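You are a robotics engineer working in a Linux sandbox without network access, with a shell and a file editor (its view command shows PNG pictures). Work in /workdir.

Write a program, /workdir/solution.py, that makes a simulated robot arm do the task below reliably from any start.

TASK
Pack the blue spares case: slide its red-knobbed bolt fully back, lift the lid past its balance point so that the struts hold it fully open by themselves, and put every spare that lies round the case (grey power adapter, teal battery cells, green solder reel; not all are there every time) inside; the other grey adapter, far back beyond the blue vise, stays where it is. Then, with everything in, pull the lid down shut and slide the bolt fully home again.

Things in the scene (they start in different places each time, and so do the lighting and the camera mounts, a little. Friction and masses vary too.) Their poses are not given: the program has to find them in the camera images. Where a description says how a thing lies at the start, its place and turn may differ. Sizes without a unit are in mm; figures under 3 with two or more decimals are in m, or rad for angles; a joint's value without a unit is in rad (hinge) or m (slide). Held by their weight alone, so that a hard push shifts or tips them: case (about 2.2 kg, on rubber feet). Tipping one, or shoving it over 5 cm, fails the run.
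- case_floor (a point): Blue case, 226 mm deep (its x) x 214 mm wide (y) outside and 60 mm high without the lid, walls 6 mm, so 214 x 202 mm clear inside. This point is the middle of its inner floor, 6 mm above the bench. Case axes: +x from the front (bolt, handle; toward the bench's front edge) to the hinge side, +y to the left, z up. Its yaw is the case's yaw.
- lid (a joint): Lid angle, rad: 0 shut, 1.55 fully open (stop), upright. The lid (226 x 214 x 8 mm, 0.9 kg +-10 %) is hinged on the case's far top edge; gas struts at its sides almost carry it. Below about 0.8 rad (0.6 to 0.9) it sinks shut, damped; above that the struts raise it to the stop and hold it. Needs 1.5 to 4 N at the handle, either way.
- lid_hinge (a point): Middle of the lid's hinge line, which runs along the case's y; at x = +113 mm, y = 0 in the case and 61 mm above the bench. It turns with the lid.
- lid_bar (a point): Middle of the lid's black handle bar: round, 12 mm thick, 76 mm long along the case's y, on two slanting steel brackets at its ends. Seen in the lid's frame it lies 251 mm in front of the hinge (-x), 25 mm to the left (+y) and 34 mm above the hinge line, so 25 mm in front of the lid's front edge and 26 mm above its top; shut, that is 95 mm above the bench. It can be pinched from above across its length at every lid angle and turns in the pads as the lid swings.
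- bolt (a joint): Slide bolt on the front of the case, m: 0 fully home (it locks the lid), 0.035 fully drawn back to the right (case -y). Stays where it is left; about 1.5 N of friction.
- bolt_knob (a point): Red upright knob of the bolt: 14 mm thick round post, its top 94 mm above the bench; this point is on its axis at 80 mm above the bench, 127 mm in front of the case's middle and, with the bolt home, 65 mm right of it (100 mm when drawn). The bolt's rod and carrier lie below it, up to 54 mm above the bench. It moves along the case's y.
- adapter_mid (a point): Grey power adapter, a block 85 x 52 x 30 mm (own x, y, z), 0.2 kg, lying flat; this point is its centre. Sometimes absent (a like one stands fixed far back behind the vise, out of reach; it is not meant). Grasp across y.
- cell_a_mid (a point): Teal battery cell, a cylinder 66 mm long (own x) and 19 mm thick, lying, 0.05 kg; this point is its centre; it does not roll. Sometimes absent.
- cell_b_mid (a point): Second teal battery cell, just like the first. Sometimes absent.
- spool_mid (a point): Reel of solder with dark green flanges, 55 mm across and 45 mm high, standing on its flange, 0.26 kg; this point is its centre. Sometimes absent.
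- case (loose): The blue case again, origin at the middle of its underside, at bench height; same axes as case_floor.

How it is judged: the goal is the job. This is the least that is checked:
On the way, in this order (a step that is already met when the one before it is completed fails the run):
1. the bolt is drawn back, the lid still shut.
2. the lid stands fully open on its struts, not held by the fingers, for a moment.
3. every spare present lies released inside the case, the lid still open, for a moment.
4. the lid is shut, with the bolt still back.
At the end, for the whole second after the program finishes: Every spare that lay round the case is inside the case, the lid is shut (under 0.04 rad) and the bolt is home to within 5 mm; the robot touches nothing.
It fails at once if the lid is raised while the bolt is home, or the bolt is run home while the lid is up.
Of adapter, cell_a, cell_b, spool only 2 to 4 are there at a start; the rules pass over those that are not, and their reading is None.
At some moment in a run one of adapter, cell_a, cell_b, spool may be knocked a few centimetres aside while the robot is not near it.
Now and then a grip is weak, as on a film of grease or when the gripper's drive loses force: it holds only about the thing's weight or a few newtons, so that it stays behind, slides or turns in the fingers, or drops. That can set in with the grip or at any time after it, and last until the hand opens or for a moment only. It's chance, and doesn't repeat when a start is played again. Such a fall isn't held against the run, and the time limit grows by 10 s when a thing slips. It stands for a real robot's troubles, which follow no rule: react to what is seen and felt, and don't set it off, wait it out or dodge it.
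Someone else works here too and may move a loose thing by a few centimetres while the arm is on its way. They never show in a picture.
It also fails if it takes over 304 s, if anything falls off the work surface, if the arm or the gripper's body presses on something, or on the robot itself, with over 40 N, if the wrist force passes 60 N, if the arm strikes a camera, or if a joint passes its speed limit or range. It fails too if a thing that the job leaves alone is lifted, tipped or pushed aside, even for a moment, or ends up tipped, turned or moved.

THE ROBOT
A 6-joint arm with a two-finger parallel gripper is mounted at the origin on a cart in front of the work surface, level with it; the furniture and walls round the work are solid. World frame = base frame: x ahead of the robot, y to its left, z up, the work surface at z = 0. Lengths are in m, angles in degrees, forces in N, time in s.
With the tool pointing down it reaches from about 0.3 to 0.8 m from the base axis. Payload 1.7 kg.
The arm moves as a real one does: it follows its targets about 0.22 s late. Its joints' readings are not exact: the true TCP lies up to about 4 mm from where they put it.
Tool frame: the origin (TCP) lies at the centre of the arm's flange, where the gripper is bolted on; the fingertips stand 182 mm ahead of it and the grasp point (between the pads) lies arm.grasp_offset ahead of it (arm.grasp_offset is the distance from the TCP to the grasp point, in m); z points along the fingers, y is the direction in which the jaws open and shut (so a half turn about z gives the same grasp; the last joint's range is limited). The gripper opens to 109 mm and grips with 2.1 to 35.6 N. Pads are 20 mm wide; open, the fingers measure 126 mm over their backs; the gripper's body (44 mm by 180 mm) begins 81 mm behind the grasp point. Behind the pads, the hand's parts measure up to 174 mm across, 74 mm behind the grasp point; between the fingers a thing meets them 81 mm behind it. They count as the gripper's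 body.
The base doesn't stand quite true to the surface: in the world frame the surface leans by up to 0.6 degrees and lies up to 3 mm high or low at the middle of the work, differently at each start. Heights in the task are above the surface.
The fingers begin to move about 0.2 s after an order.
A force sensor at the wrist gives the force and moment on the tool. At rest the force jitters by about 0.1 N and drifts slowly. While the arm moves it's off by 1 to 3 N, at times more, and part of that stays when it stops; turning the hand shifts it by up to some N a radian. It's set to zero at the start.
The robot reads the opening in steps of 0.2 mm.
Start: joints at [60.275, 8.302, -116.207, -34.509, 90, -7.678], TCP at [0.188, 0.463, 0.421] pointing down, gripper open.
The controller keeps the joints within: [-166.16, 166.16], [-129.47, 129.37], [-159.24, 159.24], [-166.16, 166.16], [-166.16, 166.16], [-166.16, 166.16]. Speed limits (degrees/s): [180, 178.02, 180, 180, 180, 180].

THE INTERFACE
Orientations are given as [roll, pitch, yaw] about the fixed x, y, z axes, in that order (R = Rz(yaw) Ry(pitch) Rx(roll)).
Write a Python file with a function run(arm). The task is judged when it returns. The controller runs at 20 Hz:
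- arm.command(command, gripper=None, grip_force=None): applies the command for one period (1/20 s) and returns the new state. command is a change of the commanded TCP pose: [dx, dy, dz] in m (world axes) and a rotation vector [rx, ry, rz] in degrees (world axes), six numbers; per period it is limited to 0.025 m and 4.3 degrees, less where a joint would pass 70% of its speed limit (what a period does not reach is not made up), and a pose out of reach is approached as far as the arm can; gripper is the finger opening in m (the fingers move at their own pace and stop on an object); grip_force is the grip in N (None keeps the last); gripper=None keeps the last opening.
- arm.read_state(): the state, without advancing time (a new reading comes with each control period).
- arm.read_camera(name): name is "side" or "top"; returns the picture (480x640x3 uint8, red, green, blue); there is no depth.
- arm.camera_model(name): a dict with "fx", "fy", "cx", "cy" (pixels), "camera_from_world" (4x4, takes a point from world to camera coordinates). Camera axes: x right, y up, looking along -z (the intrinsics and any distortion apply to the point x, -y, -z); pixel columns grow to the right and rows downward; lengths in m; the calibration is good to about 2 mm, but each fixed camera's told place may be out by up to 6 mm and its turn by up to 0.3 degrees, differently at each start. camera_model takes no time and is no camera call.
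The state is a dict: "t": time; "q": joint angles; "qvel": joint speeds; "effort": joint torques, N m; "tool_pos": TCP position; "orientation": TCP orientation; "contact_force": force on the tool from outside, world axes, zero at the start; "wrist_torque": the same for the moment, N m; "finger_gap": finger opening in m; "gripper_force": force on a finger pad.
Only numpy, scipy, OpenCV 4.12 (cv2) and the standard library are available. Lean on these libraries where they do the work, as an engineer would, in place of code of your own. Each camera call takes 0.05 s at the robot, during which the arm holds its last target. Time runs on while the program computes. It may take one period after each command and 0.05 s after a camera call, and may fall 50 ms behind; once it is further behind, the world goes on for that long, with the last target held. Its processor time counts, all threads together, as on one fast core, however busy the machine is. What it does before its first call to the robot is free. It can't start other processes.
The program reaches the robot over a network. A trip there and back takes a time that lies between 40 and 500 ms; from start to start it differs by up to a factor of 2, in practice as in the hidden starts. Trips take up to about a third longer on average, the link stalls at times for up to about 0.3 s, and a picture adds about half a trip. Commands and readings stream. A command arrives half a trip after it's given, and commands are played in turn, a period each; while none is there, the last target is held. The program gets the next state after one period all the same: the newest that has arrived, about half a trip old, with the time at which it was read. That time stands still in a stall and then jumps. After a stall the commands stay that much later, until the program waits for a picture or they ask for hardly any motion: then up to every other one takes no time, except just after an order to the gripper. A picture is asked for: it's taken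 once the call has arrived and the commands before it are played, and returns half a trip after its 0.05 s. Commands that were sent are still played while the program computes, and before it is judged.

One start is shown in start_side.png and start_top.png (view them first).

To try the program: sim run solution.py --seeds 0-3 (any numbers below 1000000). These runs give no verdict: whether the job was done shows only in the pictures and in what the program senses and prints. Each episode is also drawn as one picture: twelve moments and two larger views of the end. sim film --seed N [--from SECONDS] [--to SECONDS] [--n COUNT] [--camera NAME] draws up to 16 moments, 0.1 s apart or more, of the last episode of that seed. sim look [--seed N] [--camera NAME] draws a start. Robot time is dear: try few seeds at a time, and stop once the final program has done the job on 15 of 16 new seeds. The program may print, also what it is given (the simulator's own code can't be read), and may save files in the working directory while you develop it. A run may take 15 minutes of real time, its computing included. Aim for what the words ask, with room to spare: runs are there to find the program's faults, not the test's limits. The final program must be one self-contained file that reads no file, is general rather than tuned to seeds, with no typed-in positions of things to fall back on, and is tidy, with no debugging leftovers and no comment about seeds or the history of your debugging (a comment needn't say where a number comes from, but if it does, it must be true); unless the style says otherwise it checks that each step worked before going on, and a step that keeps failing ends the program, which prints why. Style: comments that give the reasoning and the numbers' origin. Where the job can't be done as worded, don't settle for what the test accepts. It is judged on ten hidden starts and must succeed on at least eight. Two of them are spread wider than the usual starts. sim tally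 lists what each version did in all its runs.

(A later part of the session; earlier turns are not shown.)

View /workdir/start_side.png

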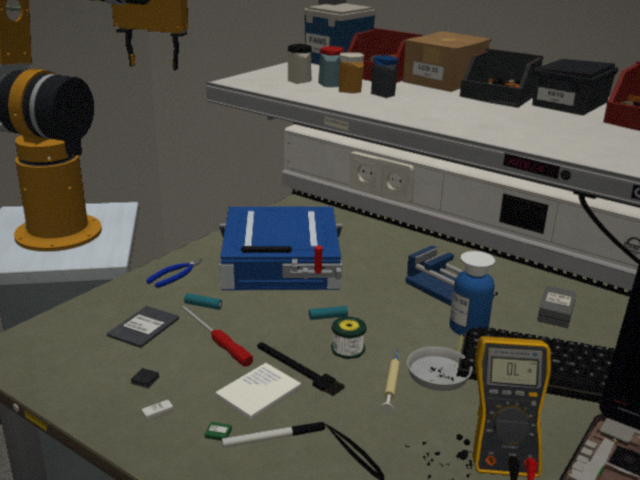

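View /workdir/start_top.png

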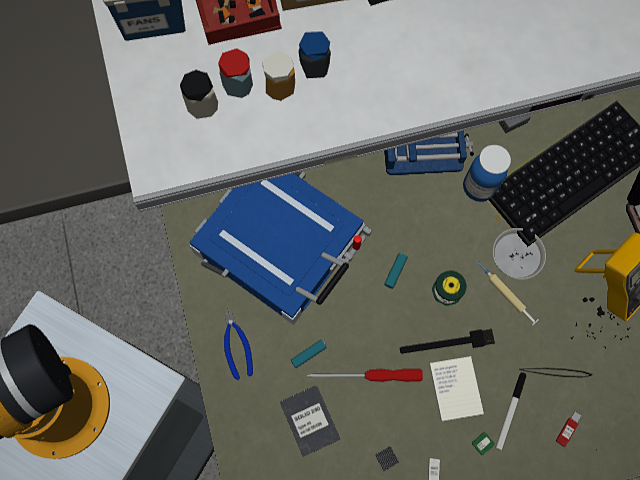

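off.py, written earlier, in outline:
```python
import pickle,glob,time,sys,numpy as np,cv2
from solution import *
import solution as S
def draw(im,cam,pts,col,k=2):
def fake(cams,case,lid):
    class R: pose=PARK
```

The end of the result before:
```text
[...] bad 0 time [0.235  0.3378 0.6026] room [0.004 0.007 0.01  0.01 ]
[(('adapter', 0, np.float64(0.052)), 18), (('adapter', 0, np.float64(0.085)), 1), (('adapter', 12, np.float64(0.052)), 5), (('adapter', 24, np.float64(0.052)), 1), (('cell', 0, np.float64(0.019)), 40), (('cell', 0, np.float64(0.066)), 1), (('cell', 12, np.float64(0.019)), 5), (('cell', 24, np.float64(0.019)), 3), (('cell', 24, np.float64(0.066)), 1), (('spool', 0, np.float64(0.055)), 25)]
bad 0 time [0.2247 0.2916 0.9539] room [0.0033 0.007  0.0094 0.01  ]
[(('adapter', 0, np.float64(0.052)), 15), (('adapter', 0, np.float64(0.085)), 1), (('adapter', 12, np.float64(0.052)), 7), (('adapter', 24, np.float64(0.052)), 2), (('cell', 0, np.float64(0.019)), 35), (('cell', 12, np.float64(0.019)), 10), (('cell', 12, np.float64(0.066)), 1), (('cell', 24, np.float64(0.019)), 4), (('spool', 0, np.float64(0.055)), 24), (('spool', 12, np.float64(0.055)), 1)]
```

```bash
cd /workdir; mkdir -p runs; cat > mkdev.sh <<'E'
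cat solution.py dev_tail.py $1 > dev.py
E
cat > dev_tail.py <<'E'


import pickle
np.set_printoptions(precision=4,suppress=True,linewidth=200)
_LOG=[]
def _look(self):
    P=[self.arm.read_camera(n) for n in self.cameras]
    _LOG.append(dict(t=self.robot.state['t'],P=P,cams=[dict(vars(c),centre=c.centre.copy()) for c in self.cameras.values()],case=self.case,lid=self.lid,pose=self.robot.pose))
    return [View(*p) for p in zip(self.cameras.values(),P)]
Job.look=_look
_choose=Job.choose
def choose(self,views,loose,packed):
    r=_choose(self,views,loose,packed)
    print('      look',len(_LOG)-1,'loose',[(s.kind,to_local(s.pose[:3],self.case).round(3).tolist(),s.shape.size[2].round(3).item()) for s in loose],'in',[(s.kind,to_local(s.pose[:3],self.case).round(3).tolist()) for s in packed])
    if r: print('      ->',r[0].spare.kind,'tilt',round(np.degrees(r[0].pose[4])),'w',round(r[0].width,3),'room',round(r[0].room,4))
    return r
Job.choose=choose
_step=Robot.step;_F=[0,0]
def step(self,pose,stop=None):
    r=_step(self,pose,stop);f=np.linalg.norm(self.force)
    if f>_F[0]: _F[:]=f,self.state['t']
    return r
Robot.step=step
_rep=Job.report
def rep(self,text):
    _rep(self,text+'   [F %.0f @%.0f gap %.1f]'%(_F[0],_F[1],1000*self.robot.gap));_F[0]=0
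Job.report=rep
_run=run
def run(arm):
    k=int(abs(arm.camera_model('top')['camera_from_world'][0][3])*1e6);print('id',k)
    _LOG.clear()
    _r=Job.report
    def rep2(self,text):
        _r(self,text)
        if text[:4] in('done','stop'): pickle.dump(_LOG,open('/workdir/runs/%d.pkl'%k,'wb'))
    Job.report=rep2
    _run(arm)
E
sh mkdev.sh; time sim run dev.py --seeds 2,8,11
```

```text
seed 2: ran (192.08 s, 5.16 s of it while the program computed)
  peaks (forces smoothed over 0.04 s; joint_speed as a share of its limit): {'wrist_N': 17.59, 'joint_speed': 0.44}; upsets: ['case was moved 19 mm at 13.9 s', 'spool knocked at 51.6 s']
  printed:
    id 430403
      11.6 s  found the case and these spares: {'spool': 1, 'cell': 2, 'adapter': 1}   [F 5 @4 gap 40.0]
      19.5 s  the case has moved   [F 3 @18 gap 44.1]
      19.5 s  bolt at 1.5 mm   [F 0 @18 gap 44.1]
      35.1 s  bolt at 35.5 mm   [F 13 @34 gap 44.1]
      57.8 s  lid at 1.55 rad   [F 14 @48 gap 44.1]
          look 11 loose [('spool', [-0.147, 0.18, -0.002], 0.045), ('cell', [-0.229, -0.149, -0.002], 0.019), ('cell', [-0.151, -0.077, -0.001], 0.019), ('adapter', [-0.226, 0.056, -0.003], 0.03)] in []
          -> cell tilt 0 w 0.019 room 0.01
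      76.4 s  put the cell in   [F 4 @61 gap 17.0]
          look 13 loose [('spool', [-0.147, 0.18, -0.001], 0.045), ('cell', [-0.151, -0.077, -0.001], 0.019), ('adapter', [-0.226, 0.056, -0.003], 0.03)] in [('cell', [0.002, 0.062, 0.007])]
          -> spool tilt 0 w 0.055 room 0.01
      99.3 s  put the spool in   [F 5 @92 gap 53.9]
          look 15 loose [('cell', [-0.151, -0.077, -0.001], 0.019), ('adapter', [-0.226, 0.056, -0.003], 0.03)] in [('spool', [-0.068, 0.045, 0.006]), ('cell', [0.002, 0.063, 0.007])]
          -> adapter tilt 0 w 0.052 room 0.01
     121.9 s  put the adapter in   [F 4 @116 gap 52.0]
          look 17 loose [('cell', [-0.151, -0.077, -0.001], 0.019)] in [('spool', [-0.068, 0.045, 0.006]), ('cell', [0.002, 0.063, 0.007]), ('adapter', [-0.052, -0.045, 0.006])]
          -> cell tilt 24 w 0.066 room 0.01
     143.5 s  put the cell in   [F 4 @128 gap 64.8]
     148.0 s  all 4 spares are in the case   [F 4 @145 gap 78.8]
     171.0 s  the case has moved   [F 18 @159 gap 44.1]
     171.0 s  lid at -0.00 rad   [F 0 @159 gap 44.1]
     187.1 s  bolt at 1.0 mm   [F 12 @186 gap 44.1]
     190.3 s  done: the case is packed, shut and bolted   [F 3 @189 gap 44.1]
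seed 8: ran (210.27 s, 5.27 s of it while the program computed)
  peaks (forces smoothed over 0.04 s; joint_speed as a share of its limit): {'wrist_N': 20.32, 'joint_speed': 0.36}; upsets: ['case was moved 16 mm at 13.5 s', 'spool knocked at 15.1 s']
  printed:
    id 421127
      11.0 s  found the case and these spares: {'spool': 1, 'cell': 2, 'adapter': 1}   [F 5 @3 gap 40.0]
      19.3 s  the case has moved   [F 4 @17 gap 44.1]
      19.3 s  bolt at 0.5 mm   [F 0 @17 gap 44.1]
      30.8 s  bolt at 5.5 mm   [F 5 @29 gap 44.1]
      45.0 s  bolt at 36.0 mm   [F 17 @43 gap 44.1]
      67.7 s  lid at 1.55 rad   [F 9 @58 gap 44.1]
          look 13 loose [('spool', [-0.249, 0.02, -0.001], 0.045), ('cell', [-0.259, 0.132, -0.001], 0.019), ('cell', [-0.169, -0.062, -0.0], 0.019), ('adapter', [-0.252, -0.083, -0.003], 0.03)] in []
          -> cell tilt 0 w 0.019 room 0.01
      85.4 s  put the cell in   [F 4 @80 gap 17.0]
          look 15 loose [('spool', [-0.249, 0.02, -0.001], 0.045), ('cell', [-0.169, -0.063, -0.0], 0.019), ('adapter', [-0.252, -0.083, -0.003], 0.03)] in [('cell', [0.001, 0.062, 0.007])]
          -> spool tilt 0 w 0.055 room 0.01
     107.2 s  put the spool in   [F 5 @88 gap 53.9]
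          look 17 loose [('cell', [-0.169, -0.063, -0.0], 0.019), ('adapter', [-0.252, -0.083, -0.003], 0.03)] in [('spool', [-0.07, 0.044, 0.007]), ('cell', [0.001, 0.062, 0.007])]
          -> adapter tilt 0 w 0.052 room 0.01
     129.9 s  put the adapter in   [F 5 @124 gap 52.0]
          look 19 loose [('cell', [-0.169, -0.063, -0.002], 0.019)] in [('spool', [-0.07, 0.044, 0.006]), ('cell', [0.001, 0.062, 0.007]), ('adapter', [-0.052, -0.046, 0.005])]
          -> cell tilt 12 w 0.066 room 0.01
     152.0 s  put the cell in   [F 4 @136 gap 65.0]
     156.3 s  all 4 spares are in the case   [F 3 @155 gap 79.0]
     179.6 s  lid at -0.00 rad   [F 22 @167 gap 44.1]
     190.7 s  bolt at 32.0 mm   [F 10 @188 gap 44.1]
     205.3 s  bolt at -1.0 mm   [F 10 @199 gap 44.1]
     208.6 s  done: the case is packed, shut and bolted   [F 4 @206 gap 44.1]
seed 11: ran (208.57 s, 7.61 s of it while the program computed)
  peaks (forces smoothed over 0.04 s; joint_speed as a share of its limit): {'wrist_N': 23.45, 'joint_speed': 0.45}; upsets: ['cell_b knocked at 22.5 s']
  printed:
    id 438586
      11.6 s  found the case and these spares: {'spool': 1, 'cell': 2, 'adapter': 1}   [F 5 @3 gap 40.0]
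      25.6 s  bolt at 35.0 mm   [F 14 @24 gap 44.1]
      48.3 s  lid at 1.55 rad   [F 12 @38 gap 44.1]
          look 8 loose [('spool', [-0.093, -0.173, 0.001], 0.045), ('cell', [-0.246, -0.109, 0.001], 0.019), ('cell', [-0.204, 0.053, -0.0], 0.019), ('adapter', [-0.208, -0.02, 0.0], 0.03)] in []
          -> cell tilt 0 w 0.019 room 0.01
      65.9 s  put the cell in   [F 5 @51 gap 17.0]
          look 10 loose [('spool', [-0.093, -0.173, 0.001], 0.045), ('cell', [-0.246, -0.109, 0.001], 0.019), ('adapter', [-0.208, -0.019, 0.0], 0.03)] in [('cell', [0.001, 0.062, 0.007])]
          -> cell tilt 0 w 0.019 room 0.01
      87.0 s  put the cell in   [F 4 @68 gap 17.0]
          look 12 loose [('spool', [-0.093, -0.173, 0.001], 0.045), ('adapter', [-0.208, -0.02, 0.0], 0.03)] in [('cell', [0.001, 0.062, 0.007]), ('cell', [0.001, 0.019, 0.007])]
          -> adapter tilt 0 w 0.052 room 0.01
     107.8 s  put the adapter in   [F 4 @108 gap 52.0]
          look 14 loose [('spool', [-0.093, -0.173, 0.001], 0.045)] in [('cell', [0.001, 0.062, 0.007]), ('cell', [0.001, 0.019, 0.007]), ('adapter', [-0.054, -0.047, 0.006])]
          -> spool tilt 0 w 0.055 room 0.01
     123.0 s  the spool slipped   [F 7 @108 gap 49.0]
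          look 16 loose [('spool', [-0.094, -0.177, 0.001], 0.045)] in [('cell', [0.001, 0.062, 0.007]), ('cell', [0.001, 0.019, 0.007]), ('adapter', [-0.054, -0.047, 0.006])]
          -> spool tilt 0 w 0.055 room 0.01
     147.1 s  put the spool in   [F 6 @140 gap 53.7]
     152.5 s  all 4 spares are in the case   [F 3 @150 gap 67.7]
     177.2 s  lid at 0.00 rad   [F 20 @165 gap 44.1]
     188.7 s  bolt at 32.5 mm   [F 26 @186 gap 44.1]
     203.5 s  bolt at -1.0 mm   [F 11 @198 gap 44.1]
     206.8 s  done: the case is packed, shut and bolted   [F 4 @205 gap 44.1]
seed 2 drawn, picture: /workdir/pics/film_25_2.png
seed 8 drawn, picture: /workdir/pics/film_25_8.png
seed 11 drawn, picture: /workdir/pics/film_25_11.png
3 run

real	3m4.833s
user	0m0.028s
sys	0m0.008s
```

View /workdir/pics/film_25_8.png

```bash
cd /workdir; cat > show.py <<'E'
from off import *
def cams_of(e):
    C=[]
    for d in e['cams']: c=Camera.__new__(Camera);c.__dict__.update(d);C.append(c)
    return C
if __name__=='__main__':
    L=pickle.load(open(f'runs/{sys.argv[1]}.pkl','rb'));rows=[]
    for i,e in enumerate(L):
        if e['case'] is None or i<4: continue
        C=cams_of(e);V=[View(c,p) for c,p in zip(C,e['P'])];h=RIM if read_lid(V,e['case'])>1 else LID_TOP;f=fit_case(V,e['case'],h,False)
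        print(i,round(e['t'],1),e['case'],(f[0]-e['case'])*1000,round(f[1],2),round(case_score(V,e['case'],h),2),e['pose'][:3])
    for i in map(int,sys.argv[2:]):
        e=L[i];C=cams_of(e);V=[View(c,p) for c,p in zip(C,e['P'])];j=fake(C,e['case'],read_lid(V,e['case']));rows.append(overlay(e['P'],C,e['case'],j.find_spares(V)))
    if rows: cv2.imwrite('pics/z.png',np.vstack(rows)[...,::-1])
E
python3 show.py 421127 21 ; python3 show.py 430403; python3 show.py 438586 18 21
```

View /workdir/pics/z.png

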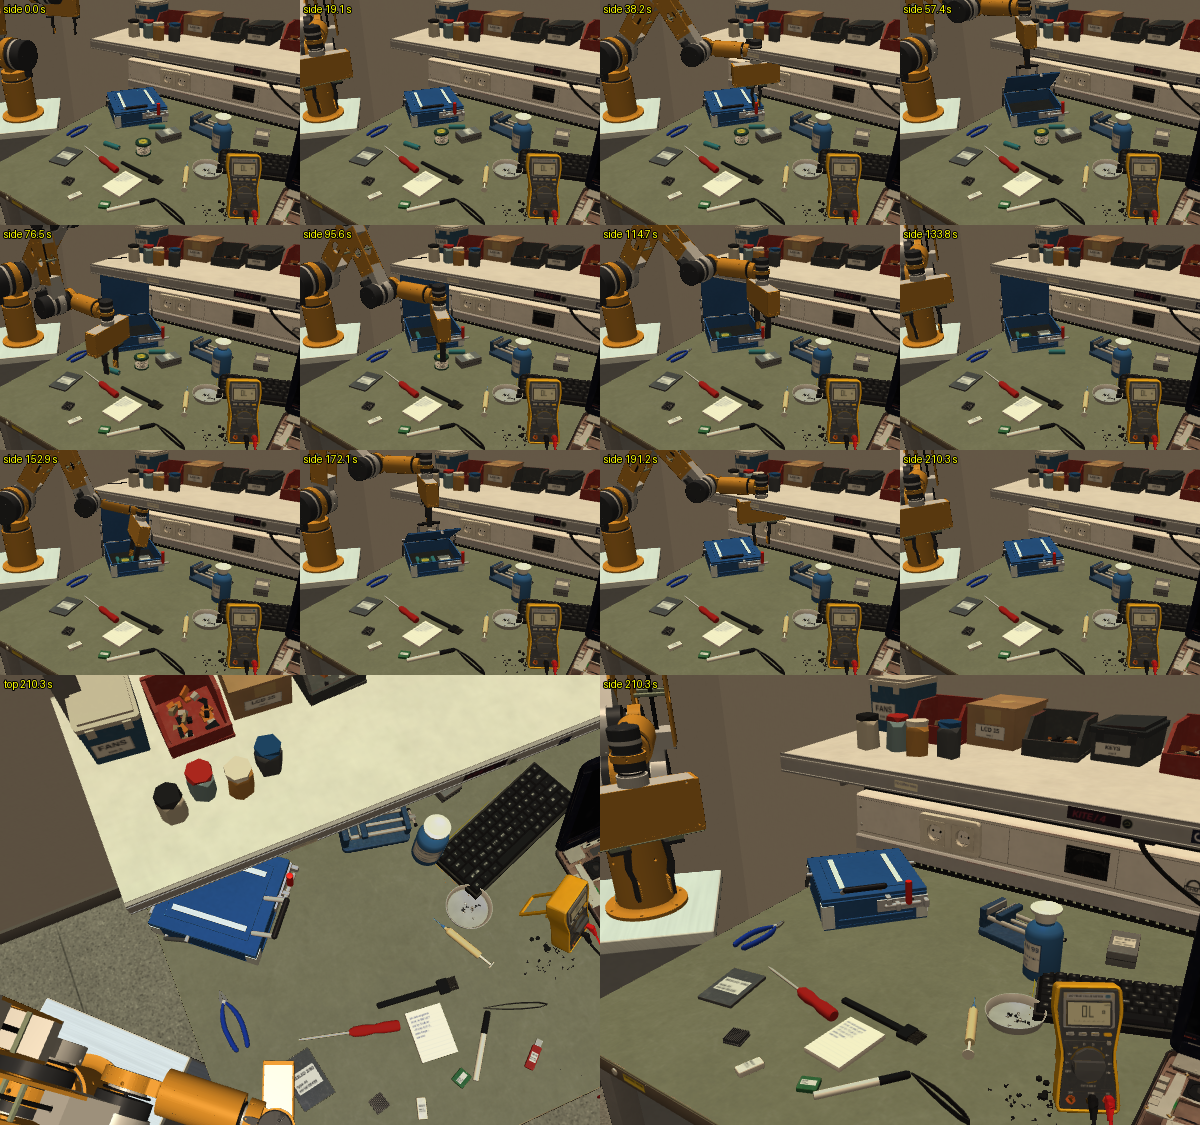

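```text
4 14.0 [ 0.4815 -0.0972  0.003   1.6423] [-12.8935   9.0266   0.      -4.2076] 0.3 0.05 [ 0.5554 -0.2192  0.131 ]
5 15.8 [ 0.4815 -0.0972  0.003   1.6423] [-13.0241   8.8551   0.      -3.6568] 0.32 0.06 [ 0.5554 -0.2192  0.181 ]
6 19.3 [ 0.4815 -0.0972  0.003   1.6423] [-12.9689   9.2551   0.      -0.951 ] 0.4 0.07 [ 0.1  -0.38  0.2 ]
7 23.3 [ 0.4685 -0.0879  0.003   1.6406] [ 0.2977 -0.4007  0.     -1.5309] 0.3 0.3 [ 0.5427 -0.21    0.131 ]
8 30.8 [ 0.4685 -0.0879  0.003   1.6406] [ 0.3395 -0.441   0.     -3.1796] 0.3 0.29 [ 0.5488 -0.2096  0.141 ]
9 32.6 [ 0.4685 -0.0879  0.003   1.6406] [ 0.2655 -0.4294  0.      0.4062] 0.3 0.3 [ 0.5477 -0.2097  0.131 ]
10 45.0 [ 0.4685 -0.0879  0.003   1.6406] [-0.1018 -0.3409  0.     -3.0666] 0.33 0.33 [ 0.58   -0.2074  0.141 ]
11 48.4 [ 0.4685 -0.0879  0.003   1.6406] [ 0.0746 -0.3048  0.     -3.5834] 0.33 0.33 [ 0.4532 -0.2273  0.138 ]
12 67.7 [ 0.4685 -0.0879  0.003   1.6406] [-0.9729 -1.308   0.     -3.2233] 0.37 0.35 [ 0.1  -0.38  0.2 ]
13 68.5 [ 0.4685 -0.0879  0.003   1.6406] [-0.9136 -1.4208  0.     -5.9427] 0.37 0.35 [ 0.1  -0.38  0.2 ]
14 72.6 [ 0.4685 -0.0879  0.003   1.6406] [-1.9171 -1.1036  0.     -0.8087] 0.27 0.24 [ 0.3549 -0.3553  0.076 ]
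15 89.5 [ 0.4685 -0.0879  0.003   1.6406] [-0.8853 -1.3711  0.     -5.0788] 0.37 0.35 [ 0.1  -0.38  0.2 ]
16 94.0 [ 0.4685 -0.0879  0.003   1.6406] [ -2.1855  -0.1858   0.     -20.7682] 0.2 0.18 [ 0.4664 -0.3378  0.076 ]
17 111.3 [ 0.4685 -0.0879  0.003   1.6406] [-0.9732 -1.3316  0.     -4.2412] 0.37 0.35 [ 0.1  -0.38  0.2 ]
18 115.9 [ 0.4685 -0.0879  0.003   1.6406] [ -1.9547  -0.5296   0.     -15.3029] 0.16 0.14 [ 0.5694 -0.3336  0.076 ]
19 134.5 [ 0.4685 -0.0879  0.003   1.6406] [-0.9044 -1.384   0.     -4.8924] 0.37 0.35 [ 0.1  -0.38  0.2 ]
20 138.8 [ 0.4685 -0.0879  0.003   1.6406] [ -1.8299  -0.8842   0.     -21.51  ] 0.18 0.15 [ 0.5398 -0.2659  0.076 ]
21 156.3 [ 0.4685 -0.0879  0.003   1.6406] [-0.9895 -1.4209  0.     -4.7275] 0.38 0.36 [ 0.1  -0.38  0.2 ]
22 161.2 [ 0.4685 -0.0879  0.003   1.6406] [-1.0118 -1.5226  0.     -6.0097] 0.38 0.36 [0.4337 0.0518 0.3557]
23 179.6 [ 0.4685 -0.0879  0.003   1.6406] [-1.0599 -0.7639  0.     -6.716 ] 0.38 0.37 [ 0.1  -0.38  0.2 ]
24 183.4 [ 0.4685 -0.0879  0.003   1.6406] [-1.189  -1.0012  0.     -6.355 ] 0.34 0.32 [ 0.5772 -0.2076  0.131 ]
25 190.7 [ 0.4685 -0.0879  0.003   1.6406] [-1.1289 -1.2157  0.     -7.1957] 0.33 0.31 [ 0.571  -0.2081  0.141 ]
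26 192.4 [ 0.4685 -0.0879  0.003   1.6406] [-1.1078 -1.1154  0.     -6.5756] 0.33 0.31 [ 0.5742 -0.2078  0.131 ]
27 205.3 [ 0.4685 -0.0879  0.003   1.6406] [-0.7596 -1.037   0.     -5.8587] 0.31 0.3 [ 0.5392 -0.2103  0.141 ]
28 208.6 [ 0.4685 -0.0879  0.003   1.6406] [-1.0126 -0.7985  0.     -3.5644] 0.4 0.39 [ 0.1  -0.38  0.2 ]
4 14.3 [ 0.4349 -0.1421  0.0041  1.4656] [17.279  -9.155   0.     -1.4671] 0.33 0.09 [ 0.4862 -0.2752  0.1321]
5 16.3 [ 0.4349 -0.1421  0.0041  1.4656] [17.4376 -9.2561  0.     -2.2676] 0.31 0.1 [ 0.4862 -0.2752  0.1821]
6 19.5 [ 0.4349 -0.1421  0.0041  1.4656] [16.6026 -8.9528  0.     -0.0337] 0.45 0.11 [ 0.1  -0.38  0.2 ]
7 23.3 [ 0.4515 -0.151   0.0041  1.4665] [0.3877 0.0135 0.     1.4413] 0.31 0.31 [ 0.5044 -0.2842  0.1321]
8 35.1 [ 0.4515 -0.151   0.0041  1.4665] [ 0.5052 -0.296   0.     -2.1363] 0.31 0.3 [ 0.539  -0.2878  0.1421]
9 38.6 [ 0.4515 -0.151   0.0041  1.4665] [-0.0996  0.0232  0.     -0.1608] 0.4 0.4 [ 0.4122 -0.2858  0.1379]
10 57.8 [ 0.4515 -0.151   0.0041  1.4665] [-1.8359 -0.8327  0.     -4.6784] 0.39 0.35 [ 0.1  -0.38  0.2 ]
11 58.5 [ 0.4515 -0.151   0.0041  1.4665] [-1.786  -0.8758  0.     -5.1651] 0.39 0.35 [ 0.1  -0.38  0.2 ]
12 63.0 [ 0.4515 -0.151   0.0041  1.4665] [-3.5698 -0.3062  0.     14.4724] 0.21 0.19 [ 0.5754 -0.3937  0.0771]
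13 80.5 [ 0.4515 -0.151   0.0041  1.4665] [-1.7661 -0.852   0.     -4.8914] 0.39 0.35 [ 0.1  -0.38  0.2 ]
14 84.2 [ 0.4515 -0.151   0.0041  1.4665] [-1.7155 -0.9579  0.     -2.8824] 0.35 0.32 [ 0.2571 -0.2788  0.0771]
15 104.7 [ 0.4515 -0.151   0.0041  1.4665] [-1.7848 -0.8386  0.     -4.5269] 0.39 0.35 [ 0.1  -0.38  0.2 ]
16 109.0 [ 0.4515 -0.151   0.0041  1.4665] [-2.5999 -1.5113  0.      8.6932] 0.25 0.22 [ 0.3724 -0.3696  0.0771]
17 126.0 [ 0.4515 -0.151   0.0041  1.4665] [-1.8413 -0.8098  0.     -4.662 ] 0.39 0.35 [ 0.1  -0.38  0.2 ]
18 130.3 [ 0.4515 -0.151   0.0041  1.4665] [-3.0626 -2.2164  0.      7.2417] 0.2 0.18 [ 0.5141 -0.3378  0.0771]
19 148.0 [ 0.4515 -0.151   0.0041  1.4665] [-1.6919 -0.9494  0.     -6.6244] 0.41 0.37 [ 0.1  -0.38  0.2 ]
20 152.8 [ 0.4515 -0.151   0.0041  1.4665] [-1.7707 -0.9681  0.     -5.958 ] 0.41 0.37 [ 0.4414 -0.0074  0.3568]
21 171.0 [ 0.4515 -0.151   0.0041  1.4665] [-3.3582 -0.1001  0.      4.0104] 0.45 0.36 [ 0.1  -0.38  0.2 ]
22 174.7 [ 0.4482 -0.151   0.0041  1.4705] [ 0.8031 -0.299   0.      1.1247] 0.32 0.32 [ 0.5349 -0.2874  0.1321]
23 187.1 [ 0.4482 -0.151   0.0041  1.4705] [ 0.5924 -0.161   0.      5.2003] 0.33 0.33 [ 0.4979 -0.2837  0.1421]
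24 190.3 [ 0.4482 -0.151   0.0041  1.4705] [ 0.1335 -0.1212  0.      1.1686] 0.47 0.47 [ 0.1  -0.38  0.2 ]
4 14.4 [ 0.4628 -0.1153 -0.0004  1.4501] [-0.7652  0.0105  0.      4.2915] 0.28 0.28 [ 0.512  -0.2492  0.1276]
5 25.6 [ 0.4628 -0.1153 -0.0004  1.4501] [-0.8969 -0.0463  0.      5.0038] 0.28 0.27 [ 0.5468 -0.2535  0.1376]
6 29.0 [ 0.4628 -0.1153 -0.0004  1.4501] [-0.08    0.0334  0.      1.62  ] 0.36 0.36 [ 0.4214 -0.2493  0.1346]
7 48.3 [ 0.4628 -0.1153 -0.0004  1.4501] [-1.2295 -0.6059  0.     -0.4271] 0.36 0.35 [ 0.1  -0.38  0.2 ]
8 49.1 [ 0.4628 -0.1153 -0.0004  1.4501] [-1.2549 -0.5365  0.     -0.4276] 0.36 0.34 [ 0.1  -0.38  0.2 ]
9 53.1 [ 0.4628 -0.1153 -0.0004  1.4501] [-2.3261 -2.9407  0.     -5.1077] 0.22 0.19 [ 0.3856 -0.3117  0.0726]
10 69.9 [ 0.4628 -0.1153 -0.0004  1.4501] [-1.2966 -0.5976  0.     -0.2238] 0.36 0.34 [ 0.1  -0.38  0.2 ]
11 74.2 [ 0.4628 -0.1153 -0.0004  1.4501] [-2.3907 -2.725   0.     -6.2147] 0.19 0.17 [ 0.5419 -0.3726  0.0726]
12 91.2 [ 0.4628 -0.1153 -0.0004  1.4501] [-1.2171 -0.553   0.     -1.0467] 0.36 0.35 [ 0.1  -0.38  0.2 ]
13 95.3 [ 0.4628 -0.1153 -0.0004  1.4501] [ -1.8694  -1.4582   0.     -12.1924] 0.23 0.21 [ 0.4571 -0.3241  0.0726]
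14 112.2 [ 0.4628 -0.1153 -0.0004  1.4501] [-1.307  -0.6016  0.     -0.223 ] 0.38 0.36 [ 0.1  -0.38  0.2 ]
15 117.1 [ 0.4628 -0.1153 -0.0004  1.4501] [-1.3985 -0.2652  0.      1.8909] 0.35 0.34 [ 0.6236 -0.2283  0.0736]
16 127.6 [ 0.4628 -0.1153 -0.0004  1.4501] [-1.2414 -0.5575  0.      0.5015] 0.38 0.36 [ 0.1  -0.38  0.2 ]
17 133.1 [ 0.4628 -0.1153 -0.0004  1.4501] [-1.4066 -0.4845  0.      0.9524] 0.35 0.34 [ 0.6267 -0.2299  0.0734]
18 152.5 [ 0.4628 -0.1153 -0.0004  1.4501] [-1.2661 -0.5876  0.     -0.5175] 0.38 0.36 [ 0.1  -0.38  0.2 ]
19 158.7 [ 0.4628 -0.1153 -0.0004  1.4501] [-1.2503 -0.5947  0.     -0.172 ] 0.38 0.36 [0.455  0.0284 0.3522]
20 177.2 [ 0.4628 -0.1153 -0.0004  1.4501] [-1.4524 -0.1263  0.      2.4863] 0.4 0.38 [ 0.1  -0.38  0.2 ]
21 181.0 [ 0.4628 -0.1153 -0.0004  1.4501] [-2.2351 -0.0563  0.      3.2278] 0.29 0.27 [ 0.5468 -0.2534  0.1276]
22 188.7 [ 0.4628 -0.1153 -0.0004  1.4501] [-1.8678 -0.0874  0.      4.4042] 0.29 0.28 [ 0.5408 -0.2527  0.1376]
23 190.4 [ 0.4628 -0.1153 -0.0004  1.4501] [-1.8498 -0.1373  0.      3.8321] 0.29 0.28 [ 0.5443 -0.2531  0.1276]
24 203.5 [ 0.4628 -0.1153 -0.0004  1.4501] [-2.0924 -0.0238  0.      7.0981] 0.3 0.28 [ 0.5091 -0.2489  0.1376]
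25 206.8 [ 0.4628 -0.1153 -0.0004  1.4501] [-1.1404 -0.1568  0.      4.4784] 0.42 0.41 [ 0.1  -0.38  0.2 ]
```

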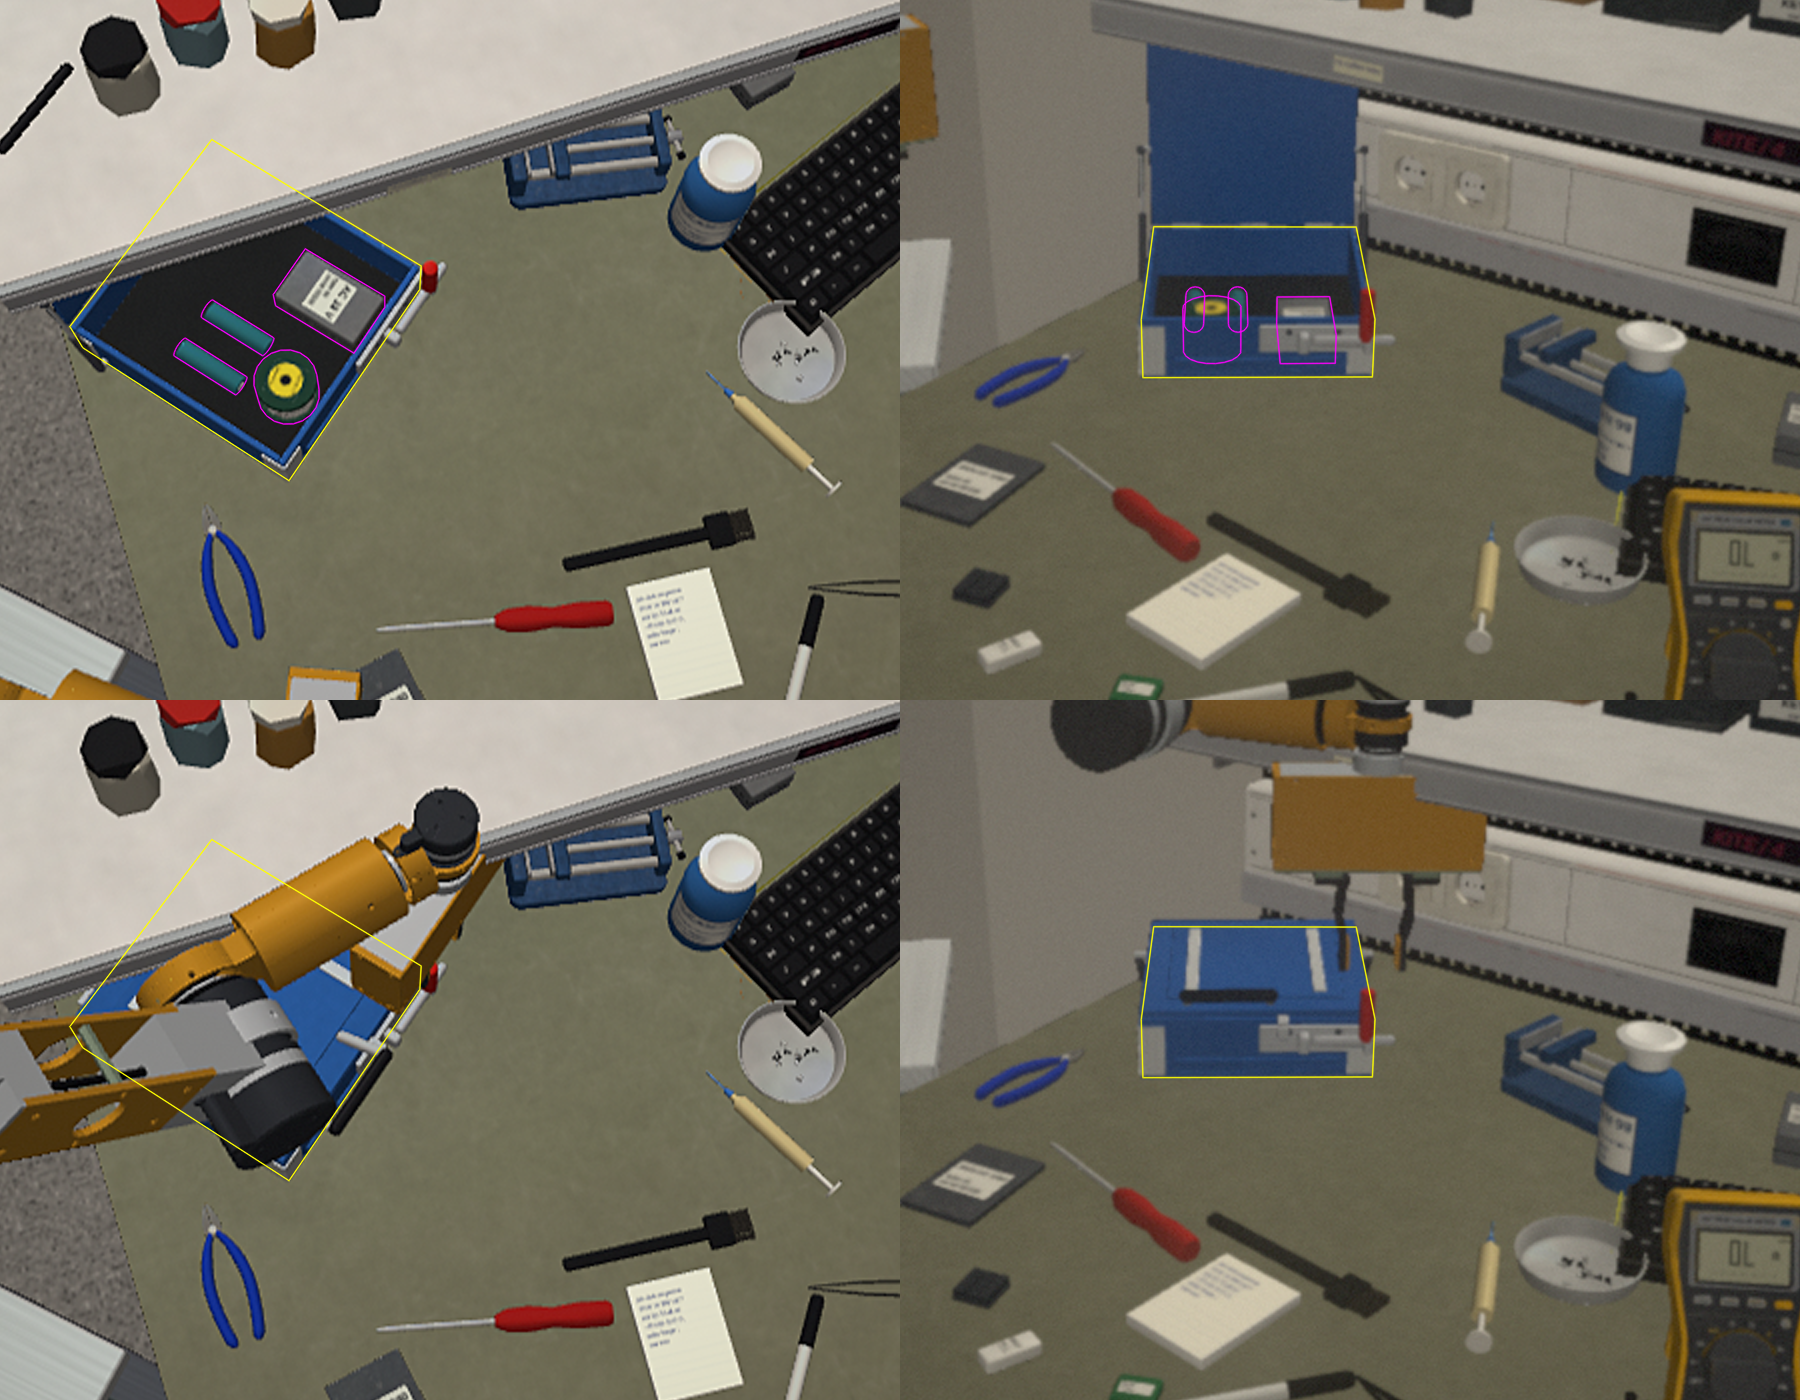

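```bash
cd /workdir; sim film --seed 11 --from 120.5 --to 124 --n 12 --camera side
```

```text
picture: /workdir/pics/part_0_11.png
```

View /workdir/pics/part_0_11.png

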